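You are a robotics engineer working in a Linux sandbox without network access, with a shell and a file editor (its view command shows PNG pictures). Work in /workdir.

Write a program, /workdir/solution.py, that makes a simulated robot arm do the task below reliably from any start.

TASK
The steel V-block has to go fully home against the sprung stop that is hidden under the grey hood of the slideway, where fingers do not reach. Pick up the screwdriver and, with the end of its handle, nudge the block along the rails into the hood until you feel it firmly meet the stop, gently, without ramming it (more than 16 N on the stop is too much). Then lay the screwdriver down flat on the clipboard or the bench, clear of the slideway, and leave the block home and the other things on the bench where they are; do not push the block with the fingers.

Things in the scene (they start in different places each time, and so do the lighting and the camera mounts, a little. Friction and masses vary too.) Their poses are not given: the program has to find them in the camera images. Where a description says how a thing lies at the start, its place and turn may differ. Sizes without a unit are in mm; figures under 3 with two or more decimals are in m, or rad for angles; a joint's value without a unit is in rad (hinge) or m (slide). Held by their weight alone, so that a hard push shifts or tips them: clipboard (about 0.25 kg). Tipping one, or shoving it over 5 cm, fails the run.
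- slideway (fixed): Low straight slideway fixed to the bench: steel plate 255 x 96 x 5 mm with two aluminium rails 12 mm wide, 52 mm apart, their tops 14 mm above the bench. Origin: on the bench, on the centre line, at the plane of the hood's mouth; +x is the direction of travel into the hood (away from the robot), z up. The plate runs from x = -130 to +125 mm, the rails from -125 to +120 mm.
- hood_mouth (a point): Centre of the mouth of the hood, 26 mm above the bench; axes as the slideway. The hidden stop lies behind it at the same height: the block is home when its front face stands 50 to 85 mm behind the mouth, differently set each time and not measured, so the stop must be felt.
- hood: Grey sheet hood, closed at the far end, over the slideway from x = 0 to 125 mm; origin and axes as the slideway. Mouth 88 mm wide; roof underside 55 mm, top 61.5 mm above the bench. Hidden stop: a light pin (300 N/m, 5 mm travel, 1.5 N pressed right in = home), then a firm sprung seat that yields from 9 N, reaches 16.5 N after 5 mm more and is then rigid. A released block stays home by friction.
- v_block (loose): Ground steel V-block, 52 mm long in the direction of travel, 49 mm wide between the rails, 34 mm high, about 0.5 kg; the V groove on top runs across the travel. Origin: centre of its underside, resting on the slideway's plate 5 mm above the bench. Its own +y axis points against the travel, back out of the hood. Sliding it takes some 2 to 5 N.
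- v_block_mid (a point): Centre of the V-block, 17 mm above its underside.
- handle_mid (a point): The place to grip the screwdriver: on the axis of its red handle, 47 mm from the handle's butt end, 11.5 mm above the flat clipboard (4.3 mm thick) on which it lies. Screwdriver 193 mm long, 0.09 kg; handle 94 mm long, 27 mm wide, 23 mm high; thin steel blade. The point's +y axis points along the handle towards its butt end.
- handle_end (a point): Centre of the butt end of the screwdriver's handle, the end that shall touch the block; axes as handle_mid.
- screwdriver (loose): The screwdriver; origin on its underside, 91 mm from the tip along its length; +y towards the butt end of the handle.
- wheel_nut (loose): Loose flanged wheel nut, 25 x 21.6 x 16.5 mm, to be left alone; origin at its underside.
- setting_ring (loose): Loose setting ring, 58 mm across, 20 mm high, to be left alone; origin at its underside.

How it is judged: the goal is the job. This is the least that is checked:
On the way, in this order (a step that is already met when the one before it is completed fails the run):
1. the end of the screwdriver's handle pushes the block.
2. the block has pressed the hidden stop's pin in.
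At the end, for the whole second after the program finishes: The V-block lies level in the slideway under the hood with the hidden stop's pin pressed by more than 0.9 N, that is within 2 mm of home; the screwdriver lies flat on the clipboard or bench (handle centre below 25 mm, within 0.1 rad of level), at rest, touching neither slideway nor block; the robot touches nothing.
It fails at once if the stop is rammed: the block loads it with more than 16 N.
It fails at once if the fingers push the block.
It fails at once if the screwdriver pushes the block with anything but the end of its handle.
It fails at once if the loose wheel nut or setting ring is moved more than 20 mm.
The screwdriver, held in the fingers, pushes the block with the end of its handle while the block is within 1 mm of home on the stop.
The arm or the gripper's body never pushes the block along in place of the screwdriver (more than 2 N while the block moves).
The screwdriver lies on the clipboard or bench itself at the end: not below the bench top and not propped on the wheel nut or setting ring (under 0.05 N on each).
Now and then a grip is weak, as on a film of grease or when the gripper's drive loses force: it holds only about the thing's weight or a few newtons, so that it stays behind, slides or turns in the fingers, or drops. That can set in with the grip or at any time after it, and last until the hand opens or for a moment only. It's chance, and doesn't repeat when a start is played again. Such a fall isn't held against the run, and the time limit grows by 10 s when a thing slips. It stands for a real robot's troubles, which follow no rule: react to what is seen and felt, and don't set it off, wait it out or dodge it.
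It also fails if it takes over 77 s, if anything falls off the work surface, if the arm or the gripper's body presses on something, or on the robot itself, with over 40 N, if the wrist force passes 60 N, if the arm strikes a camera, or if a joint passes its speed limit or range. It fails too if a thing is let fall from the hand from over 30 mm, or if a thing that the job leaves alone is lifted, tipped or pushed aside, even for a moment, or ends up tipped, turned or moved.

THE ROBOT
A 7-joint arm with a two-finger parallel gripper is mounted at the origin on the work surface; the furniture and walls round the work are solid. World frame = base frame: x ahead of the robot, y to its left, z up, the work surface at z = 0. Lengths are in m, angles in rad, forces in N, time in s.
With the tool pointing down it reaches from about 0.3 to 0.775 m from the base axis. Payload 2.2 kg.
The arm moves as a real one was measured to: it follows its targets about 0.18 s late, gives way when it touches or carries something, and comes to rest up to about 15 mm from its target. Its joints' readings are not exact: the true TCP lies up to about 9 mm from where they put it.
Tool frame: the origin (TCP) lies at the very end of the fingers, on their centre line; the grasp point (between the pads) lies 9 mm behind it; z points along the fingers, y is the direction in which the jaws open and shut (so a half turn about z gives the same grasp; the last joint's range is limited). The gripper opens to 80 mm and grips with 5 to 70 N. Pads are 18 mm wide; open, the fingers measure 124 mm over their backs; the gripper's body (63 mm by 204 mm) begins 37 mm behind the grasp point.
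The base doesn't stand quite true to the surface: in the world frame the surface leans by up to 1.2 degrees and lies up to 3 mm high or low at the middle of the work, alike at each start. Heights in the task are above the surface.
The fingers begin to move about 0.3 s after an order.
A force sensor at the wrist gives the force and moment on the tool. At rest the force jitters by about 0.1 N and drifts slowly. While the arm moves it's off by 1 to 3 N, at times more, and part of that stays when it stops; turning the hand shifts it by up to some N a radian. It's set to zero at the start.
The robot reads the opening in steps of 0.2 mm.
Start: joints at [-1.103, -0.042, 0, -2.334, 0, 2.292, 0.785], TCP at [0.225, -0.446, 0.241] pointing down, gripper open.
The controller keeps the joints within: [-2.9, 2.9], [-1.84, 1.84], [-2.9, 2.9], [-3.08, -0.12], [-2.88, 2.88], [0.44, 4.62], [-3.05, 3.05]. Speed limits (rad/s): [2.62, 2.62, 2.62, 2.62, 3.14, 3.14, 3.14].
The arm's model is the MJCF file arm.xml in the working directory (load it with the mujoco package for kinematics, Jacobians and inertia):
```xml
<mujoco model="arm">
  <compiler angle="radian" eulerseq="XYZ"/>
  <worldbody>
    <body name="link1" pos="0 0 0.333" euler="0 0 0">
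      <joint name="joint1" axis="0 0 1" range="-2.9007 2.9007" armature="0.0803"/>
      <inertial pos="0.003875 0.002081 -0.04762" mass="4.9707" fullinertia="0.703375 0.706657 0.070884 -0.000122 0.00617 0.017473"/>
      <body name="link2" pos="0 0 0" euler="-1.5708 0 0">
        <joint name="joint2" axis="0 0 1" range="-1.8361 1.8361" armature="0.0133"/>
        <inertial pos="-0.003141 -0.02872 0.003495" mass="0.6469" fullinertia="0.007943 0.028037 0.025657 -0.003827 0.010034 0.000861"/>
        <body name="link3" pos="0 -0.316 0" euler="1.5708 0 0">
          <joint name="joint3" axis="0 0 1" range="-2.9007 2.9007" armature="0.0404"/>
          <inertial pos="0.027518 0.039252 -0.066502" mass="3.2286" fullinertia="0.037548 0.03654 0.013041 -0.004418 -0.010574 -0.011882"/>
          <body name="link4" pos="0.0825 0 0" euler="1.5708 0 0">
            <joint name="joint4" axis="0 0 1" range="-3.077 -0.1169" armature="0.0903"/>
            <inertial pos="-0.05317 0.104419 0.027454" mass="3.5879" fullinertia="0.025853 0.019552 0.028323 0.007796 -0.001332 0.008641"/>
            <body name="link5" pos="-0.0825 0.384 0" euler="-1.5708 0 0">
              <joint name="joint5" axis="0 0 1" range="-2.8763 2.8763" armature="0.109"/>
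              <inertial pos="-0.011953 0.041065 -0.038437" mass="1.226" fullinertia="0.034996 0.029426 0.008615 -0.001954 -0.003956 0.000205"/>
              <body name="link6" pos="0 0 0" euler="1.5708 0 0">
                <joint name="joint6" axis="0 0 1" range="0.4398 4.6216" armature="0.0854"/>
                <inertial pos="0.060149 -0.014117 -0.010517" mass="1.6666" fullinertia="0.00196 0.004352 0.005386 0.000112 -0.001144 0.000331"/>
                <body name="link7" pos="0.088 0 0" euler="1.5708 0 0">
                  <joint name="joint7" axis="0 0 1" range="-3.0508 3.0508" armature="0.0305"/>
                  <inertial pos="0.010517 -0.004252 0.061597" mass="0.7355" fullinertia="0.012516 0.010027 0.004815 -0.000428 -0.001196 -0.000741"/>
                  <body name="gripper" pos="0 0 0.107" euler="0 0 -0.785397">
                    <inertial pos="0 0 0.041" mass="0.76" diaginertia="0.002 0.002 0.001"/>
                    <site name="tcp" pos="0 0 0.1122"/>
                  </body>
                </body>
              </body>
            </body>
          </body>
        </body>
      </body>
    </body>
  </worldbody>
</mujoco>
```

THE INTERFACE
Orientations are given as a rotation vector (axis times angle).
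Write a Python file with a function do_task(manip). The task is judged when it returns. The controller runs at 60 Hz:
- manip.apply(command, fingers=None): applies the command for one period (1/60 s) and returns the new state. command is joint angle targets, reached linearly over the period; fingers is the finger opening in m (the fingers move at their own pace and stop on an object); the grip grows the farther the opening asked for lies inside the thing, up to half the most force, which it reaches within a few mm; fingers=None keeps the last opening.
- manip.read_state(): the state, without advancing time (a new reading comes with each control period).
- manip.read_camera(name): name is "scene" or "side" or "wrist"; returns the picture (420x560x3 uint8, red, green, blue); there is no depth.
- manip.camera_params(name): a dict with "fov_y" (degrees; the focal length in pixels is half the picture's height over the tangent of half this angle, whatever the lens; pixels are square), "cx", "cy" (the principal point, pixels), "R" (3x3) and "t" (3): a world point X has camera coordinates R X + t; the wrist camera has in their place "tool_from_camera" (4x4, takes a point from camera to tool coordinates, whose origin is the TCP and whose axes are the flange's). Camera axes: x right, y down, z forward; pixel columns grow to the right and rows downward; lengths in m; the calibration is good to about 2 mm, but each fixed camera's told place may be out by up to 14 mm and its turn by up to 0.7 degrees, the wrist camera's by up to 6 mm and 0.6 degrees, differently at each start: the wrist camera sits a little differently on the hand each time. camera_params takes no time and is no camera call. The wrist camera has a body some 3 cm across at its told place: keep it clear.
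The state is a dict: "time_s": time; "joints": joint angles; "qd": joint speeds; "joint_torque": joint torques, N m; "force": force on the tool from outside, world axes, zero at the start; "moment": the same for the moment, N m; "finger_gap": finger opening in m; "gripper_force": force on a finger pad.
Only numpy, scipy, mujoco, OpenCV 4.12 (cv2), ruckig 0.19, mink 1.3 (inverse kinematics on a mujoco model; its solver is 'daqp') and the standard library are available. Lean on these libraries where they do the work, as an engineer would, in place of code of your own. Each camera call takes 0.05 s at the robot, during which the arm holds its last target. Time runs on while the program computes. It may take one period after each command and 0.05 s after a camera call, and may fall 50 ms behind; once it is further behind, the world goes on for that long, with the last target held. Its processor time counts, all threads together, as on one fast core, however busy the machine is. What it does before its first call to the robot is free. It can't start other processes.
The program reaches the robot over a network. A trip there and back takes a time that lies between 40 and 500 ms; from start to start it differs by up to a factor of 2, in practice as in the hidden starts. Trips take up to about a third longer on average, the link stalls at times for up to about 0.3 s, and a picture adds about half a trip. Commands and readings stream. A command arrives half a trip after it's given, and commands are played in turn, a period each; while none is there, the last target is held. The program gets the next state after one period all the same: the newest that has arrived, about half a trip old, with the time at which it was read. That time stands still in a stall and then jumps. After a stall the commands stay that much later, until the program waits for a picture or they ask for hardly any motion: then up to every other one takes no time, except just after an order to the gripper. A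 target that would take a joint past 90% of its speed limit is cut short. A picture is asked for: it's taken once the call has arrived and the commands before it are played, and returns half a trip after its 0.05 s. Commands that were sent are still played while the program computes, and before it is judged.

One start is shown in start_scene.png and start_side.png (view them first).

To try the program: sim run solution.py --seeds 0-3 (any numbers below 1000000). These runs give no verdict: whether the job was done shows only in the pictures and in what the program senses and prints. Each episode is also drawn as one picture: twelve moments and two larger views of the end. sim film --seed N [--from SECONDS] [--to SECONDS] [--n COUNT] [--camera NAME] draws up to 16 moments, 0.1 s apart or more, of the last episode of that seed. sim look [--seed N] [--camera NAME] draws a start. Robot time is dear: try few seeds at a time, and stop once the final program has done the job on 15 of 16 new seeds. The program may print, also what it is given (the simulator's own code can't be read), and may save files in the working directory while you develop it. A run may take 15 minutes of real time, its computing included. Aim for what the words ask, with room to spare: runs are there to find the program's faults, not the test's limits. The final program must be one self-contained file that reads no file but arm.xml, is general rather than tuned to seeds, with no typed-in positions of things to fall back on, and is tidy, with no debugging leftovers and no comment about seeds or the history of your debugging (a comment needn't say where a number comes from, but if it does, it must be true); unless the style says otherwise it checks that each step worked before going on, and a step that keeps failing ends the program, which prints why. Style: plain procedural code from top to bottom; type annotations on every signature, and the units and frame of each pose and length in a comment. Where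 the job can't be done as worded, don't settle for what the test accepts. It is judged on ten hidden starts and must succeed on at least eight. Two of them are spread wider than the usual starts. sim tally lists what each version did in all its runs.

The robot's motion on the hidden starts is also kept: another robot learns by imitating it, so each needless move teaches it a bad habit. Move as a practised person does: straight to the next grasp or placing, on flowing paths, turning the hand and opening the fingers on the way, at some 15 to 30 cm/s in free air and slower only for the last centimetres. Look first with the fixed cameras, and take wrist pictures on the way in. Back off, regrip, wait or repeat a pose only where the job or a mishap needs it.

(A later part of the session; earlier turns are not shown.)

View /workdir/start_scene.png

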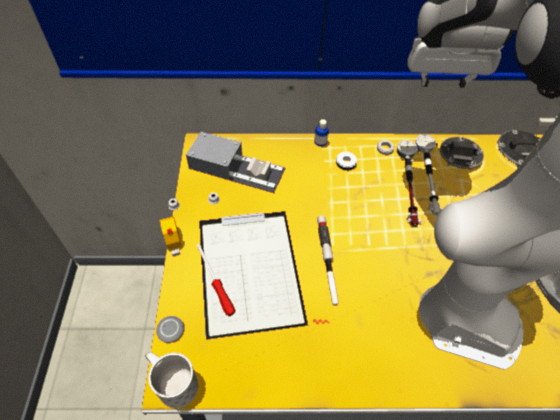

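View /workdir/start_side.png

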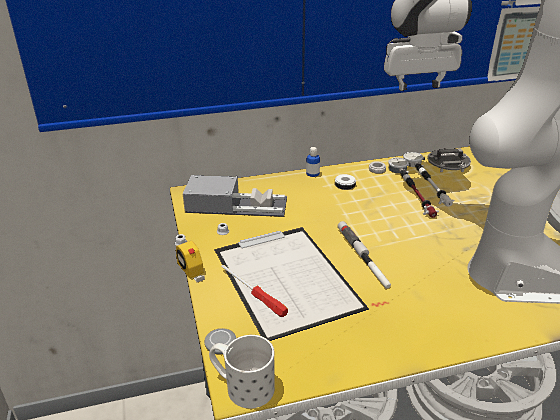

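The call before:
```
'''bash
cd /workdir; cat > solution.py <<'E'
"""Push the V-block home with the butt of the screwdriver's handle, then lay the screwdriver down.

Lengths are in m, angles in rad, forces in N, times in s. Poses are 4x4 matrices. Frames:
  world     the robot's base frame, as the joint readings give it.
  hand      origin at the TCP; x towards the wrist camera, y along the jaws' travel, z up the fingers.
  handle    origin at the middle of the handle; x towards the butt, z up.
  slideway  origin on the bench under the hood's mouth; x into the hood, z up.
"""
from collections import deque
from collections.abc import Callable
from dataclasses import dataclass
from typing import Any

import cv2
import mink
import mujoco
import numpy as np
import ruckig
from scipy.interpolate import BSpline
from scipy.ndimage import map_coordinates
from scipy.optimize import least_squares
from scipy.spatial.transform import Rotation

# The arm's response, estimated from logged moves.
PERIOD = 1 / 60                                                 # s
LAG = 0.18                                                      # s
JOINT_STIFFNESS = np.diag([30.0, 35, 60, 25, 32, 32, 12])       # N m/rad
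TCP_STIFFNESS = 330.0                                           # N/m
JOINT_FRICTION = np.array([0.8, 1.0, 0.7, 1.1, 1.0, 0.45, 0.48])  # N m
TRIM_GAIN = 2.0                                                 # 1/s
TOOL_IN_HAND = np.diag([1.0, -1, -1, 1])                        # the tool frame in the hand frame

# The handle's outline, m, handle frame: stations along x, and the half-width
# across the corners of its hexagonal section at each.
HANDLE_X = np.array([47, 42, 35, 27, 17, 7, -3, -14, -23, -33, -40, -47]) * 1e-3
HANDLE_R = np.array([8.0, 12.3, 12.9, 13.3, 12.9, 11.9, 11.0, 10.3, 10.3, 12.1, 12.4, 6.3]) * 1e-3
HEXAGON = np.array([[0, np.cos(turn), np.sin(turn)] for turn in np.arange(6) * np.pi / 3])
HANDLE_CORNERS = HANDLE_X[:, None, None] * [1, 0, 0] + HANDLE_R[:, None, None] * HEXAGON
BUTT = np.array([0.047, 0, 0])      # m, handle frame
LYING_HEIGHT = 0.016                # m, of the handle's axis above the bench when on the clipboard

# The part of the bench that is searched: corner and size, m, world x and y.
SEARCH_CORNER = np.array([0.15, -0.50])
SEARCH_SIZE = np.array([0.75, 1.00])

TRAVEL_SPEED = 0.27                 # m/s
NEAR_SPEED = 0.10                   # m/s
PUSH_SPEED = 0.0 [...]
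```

```text
[0.4, 0.0] -2.7 [ 0.03  0.39 -0.   -2.49 -0.23  2.59 -2.56] err 0.0 [-0. -0.  0.] max 0.0 qd [0.48 0.47 0.12 0.43 0.66 0.65 1.55] T 3.5 7.7  0.7ms
[0.4, 0.0] -2.55 [ 0.03  0.39 -0.   -2.5  -0.31  2.61 -2.63] err 0.0 [-0. -0.  0.] max 0.0 qd [0.48 0.47 0.12 0.42 0.72 0.66 1.56] T 3.6 7.8  0.6ms
[0.4, 0.0] -2.4 [ 0.04  0.38 -0.01 -2.51 -0.4   2.63 -2.69] err 0.0 [-0. -0.  0.] max 0.0 qd [0.48 0.46 0.12 0.42 0.79 0.66 1.56] T 3.7 7.9  0.6ms
[0.4, 0.0] -2.25 [-1.43 -1.84  1.82 -2.42  1.63  1.55  2.3 ] err 0.1 [0. 0. 0.] max 0.001 qd [7.52 1.61 8.42 0.62 2.32 1.22 2.33] T 2.6 6.3  0.6ms
[0.4, 0.0] -2.1 [-1.39 -1.84  1.83 -2.44  1.65  1.59  2.16] err 0.1 [-0. -0.  0.] max 0.0015 qd [ 9.19  1.58 10.11  0.63  2.68  1.19  2.32] T 2.6 6.3  0.6ms
[0.4, 0.0] -1.95 [-1.36 -1.84  1.85 -2.46  1.67  1.63  2.03] err 0.1 [-0. -0.  0.] max 0.0029 qd [11.71  2.1  12.63  0.64  3.73  1.25  2.31] T 2.6 6.2  0.7ms
[0.4, 0.0] -1.8 [ 0.65  0.43 -0.53 -2.61 -0.24  2.86  2.97] err 0.0 [-0. -0.  0.] max 0.0035 qd [17.03  1.73 16.23  0.65  3.94  0.73  5.32] T 2.6 6.2  0.6ms
[0.4, 0.0] -1.65 [ 0.6   0.41 -0.51 -2.62 -0.42  2.91  2.97] err 0.0 [-0. -0.  0.] max 0.0012 qd [5.34 0.93 5.09 0.66 4.05 0.64 5.37] T 2.5 6.1  0.6ms
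[0.4, 0.0] -1.5 [ 0.57  0.41 -0.51 -2.63 -0.6   2.96  2.97] err 0.0 [-0. -0.  0.] max 0.0003 qd [1.8  0.86 1.87 0.67 4.15 0.61 5.42] T 2.5 6.0  0.6ms
[0.4, 0.0] -1.0 [ 0.6   0.46 -0.65 -2.62 -1.16  3.16  2.97] err 0.1 [-0. -0.  0.] max 0.0003 qd [1.99 0.88 1.99 0.69 4.71 0.88 5.66] T 2.5 5.8  0.8ms
[0.4, 0.0] 0.0 [ 0.    0.44 -0.   -2.8  -0.    3.55  0.79] err 0.0 [ 0. -0. -0.] max 0.0016 qd [7.95 0.98 7.48 0.68 2.69 0.93 1.87] T 2.5 5.6  0.7ms
[0.4, 0.0] 1.0 [ 0.08  0.37  0.   -2.57  1.51  2.91 -1.61] err 0.0 [ 0. -0. -0.] max 0.0001 qd [0.7  0.8  0.24 0.6  1.5  0.42 1.71] T 2.6 5.8  0.7ms
[0.4, 0.0] 2.0 [-0.03  0.37  0.01 -2.54  0.66  2.7  -1.87] err 0.0 [ 0. -0. -0.] max 0.0 qd [0.47 0.65 0.16 0.51 0.37 0.5  1.36] T 2.9 6.4  0.7ms
[0.4, 0.0] 3.0 [-0.01  0.4   0.   -2.48  0.07  2.57 -2.29] err 0.0 [ 0. -0. -0.] max 0.0 qd [0.46 0.53 0.13 0.45 0.49 0.62 1.51] T 3.3 7.2  0.7ms
[0.45, 0.15] -2.7 [ 0.33  0.52 -0.   -2.22 -0.05  2.44 -2.42] err 0.0 [-0. -0.  0.] max 0.0 qd [0.46 0.48 0.15 0.51 0.47 0.51 1.22] T 4.0 8.3  0.6ms
[0.45, 0.15] -2.55 [ 0.34  0.52 -0.   -2.23 -0.12  2.45 -2.51] err 0.0 [-0. -0.  0.] max 0.0 qd [0.46 0.46 0.14 0.48 0.5  0.52 1.24] T 4.0 8.4  0.6ms
[0.45, 0.15] -2.4 [ 0.35  0.51 -0.   -2.24 -0.18  2.46 -2.59] err 0.0 [-0. -0.  0.] max 0.0 qd [0.45 0.45 0.14 0.46 0.53 0.53 1.26] T 4.1 8.6  0.6ms
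[0.45, 0.15] -2.25 [ 0.36  0.51 -0.   -2.25 -0.25  2.48 -2.68] err 0.0 [-0. -0.  0.] max 0.0 qd [0.45 0.43 0.14 0.46 0.56 0.54 1.28] T 4.1 8.7  0.6ms
[0.45, 0.15] -2.1 [ 0.36  0.5  -0.   -2.26 -0.32  2.51 -2.76] err 0.0 [-0. -0.  0.] max 0.0 qd [0.46 0.42 0.14 0.46 0.6  0.55 1.3 ] T 4.2 8.8  0.6ms
[0.45, 0.15] -1.95 [-1.33 -1.84  1.74 -2.17  1.58  1.55  2.35] err 0.1 [0. 0. 0.] max 0.0098 qd [13.06  8.6  14.46  2.87 13.31  2.12  8.35] T 3.1 7.1  0.6ms
[0.45, 0.15] -1.8 [ 0.97  0.57 -0.53 -2.32  0.1   2.62  2.97] err 0.0 [-0. -0.  0.] max 0.0021 qd [13.21  1.52 12.35  0.65  3.17  0.63  4.44] T 3.1 7.0  0.6ms
[0.45, 0.15] -1.65 [ 0.86  0.53 -0.44 -2.34 -0.08  2.68  2.97] err 0.0 [-0. -0.  0.] max 0.0008 qd [6.4  0.87 5.75 0.64 3.16 0.6  4.38] T 3.1 7.0  0.6ms
[0.45, 0.15] -1.5 [ 0.76  0.51 -0.36 -2.37 -0.27  2.72  2.97] err 0.0 [-0. -0.  0.] max 0.0003 qd [3.26 0.75 2.7  0.64 3.14 0.58 4.31] T 3.1 7.0  0.6ms
[0.45, 0.15] -1.0 [ 0.4   0.46 -0.09 -2.4  -0.89  2.82  2.97] err 0.0 [-0. -0.  0.] max 0.0001 qd [0.76 0.68 0.67 0.66 3.04 0.46 3.98] T 3.1 6.8  0.6ms
[0.45, 0.15] 0.0 [ 0.16  0.5  -0.   -2.35 -1.69  3.1   2.63] err 0.0 [ 0.  0. -0.] max 0.0002 qd [1.15 0.74 1.1  0.7  3.25 0.4  3.37] T 3.0 6.7  0.6ms
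[0.45, 0.15] 1.0 [ 0.42  0.48  0.01 -2.39  1.43  2.98 -1.2 ] err 0.0 [ 0. -0. -0.] max 0.0 qd [0.77 0.72 0.28 0.6  1.06 0.35 1.1 ] T 3.1 6.8  0.6ms
[0.45, 0.15] 2.0 [ 0.29  0.47  0.01 -2.36  0.72  2.69 -1.59] err 0.0 [ 0. -0. -0.] max 0.0 qd [0.59 0.63 0.18 0.54 0.37 0.31 0.89] T 3.4 7.3  0.6ms
[0.45, 0.15] 3.0 [ 0.29  0.51  0.   -2.24  0.2   2.47 -2.1 ] err 0.0 [ 0. -0. -0.] max 0.0 qd [0.5  0.55 0.16 0.58 0.35 0.45 1.1 ] T 3.7 7.9  0.6ms
[0.52, 0.27] -2.7 [ 0.48  0.75  0.   -1.77  0.01  2.22 -2.33] err 0.0 [ 0. -0. -0.] max 0.0 qd [0.52 0.54 0.16 0.81 0.39 0.41 0.94] T 4.3 9.0  0.6ms
[0.52, 0.27] -2.55 [ 0.49  0.75 -0.   -1.77 -0.04  2.22 -2.43] err 0.0 [-0. -0.  0.] max 0.0 qd [0.52 0.52 0.15 0.78 0.4  0.43 0.98] T 4.4 9.1  0.6ms
[0.52, 0.27] -2.4 [ 0.5   0.74 -0.   -1.78 -0.09  2.23 -2.53] err 0.0 [-0. -0.  0.] max 0.0 qd [0.51 0.5  0.15 0.74 0.42 0.44 1.01] T 4.4 9.2  0.6ms
[0.52, 0.27] -2.25 [ 0.51  0.74 -0.   -1.79 -0.14  2.25 -2.64] err 0.0 [-0. -0.  0.] max 0.0 qd [0.5  0.48 0.15 0.69 0.43 0.45 1.03] T 4.5 9.3  0.6ms
[0.52, 0.27] -2.1 [ 0.52  0.73 -0.   -1.81 -0.19  2.27 -2.74] err 0.0 [-0. -0.  0.] max 0.0 qd [0.5  0.45 0.15 0.64 0.45 0.47 1.06] T 4.5 9.4  0.6ms
[0.52, 0.27] -1.95 [ 0.52  0.72 -0.   -1.83 -0.25  2.3  -2.84] err 0.0 [-0. -0.  0.] max 0.0 qd [0.49 0.43 0.15 0.59 0.46 0.48 1.09] T 4.6 9.5  0.6ms
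[0.52, 0.27] -1.8 [ 1.08  0.83 -0.57 -1.86  0.29  2.34  2.97] err 0.0 [-0. -0.  0.] max 0.0003 qd [3.65 1.01 3.13 0.91 2.49 0.59 3.68] T 3.6 7.9  0.6ms
[0.52, 0.27] -1.65 [ 0.95  0.76 -0.42 -1.9   0.08  2.41  2.97] err 0.0 [-0. -0.  0.] max 0.0001 qd [2.19 0.86 1.72 0.87 2.44 0.57 3.58] T 3.6 7.9  0.6ms
[0.52, 0.27] -1.5 [ 0.81  0.71 -0.28 -1.93 -0.12  2.47  2.97] err 0.0 [-0. -0.  0.] max 0.0001 qd [1.38 0.73 0.98 0.82 2.39 0.55 3.48] T 3.6 7.8  0.6ms
[0.52, 0.27] -1.0 [ 0.52  0.65 -0.01 -2.02 -0.6   2.6   2.83] err 0.0 [-0. -0.  0.] max 0.0001 qd [0.83 0.67 0.55 0.74 2.17 0.46 3.07] T 3.6 7.7  0.6ms
[0.52, 0.27] 0.0 [ 0.45  0.63 -0.04 -2.15 -0.83  3.01  2.02] err 0.0 [-0. -0. -0.] max 0.0 qd [0.67 0.65 0.37 0.62 1.55 0.31 1.96] T 3.5 7.6  0.6ms
[0.52, 0.27] 1.0 [ 0.51  0.63  0.04 -2.14  0.84  2.99 -0.5 ] err 0.0 [ 0. -0.  0.] max 0.0 qd [0.68 0.64 0.24 0.58 0.41 0.31 0.65] T 3.6 7.7  0.6ms
[0.52, 0.27] 2.0 [ 0.43  0.65  0.01 -2.01  0.59  2.59 -1.29] err 0.0 [ 0. -0. -0.] max 0.0 qd [0.62 0.63 0.18 0.71 0.33 0.38 0.75] T 3.8 8.1  0.6ms
[0.52, 0.27] 3.0 [ 0.44  0.73  0.   -1.82  0.21  2.28 -1.94] err 0.0 [ 0. -0. -0.] max 0.0 qd [0.55 0.6  0.16 0.85 0.32 0.48 0.82] T 4.1 8.7  0.6ms
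```

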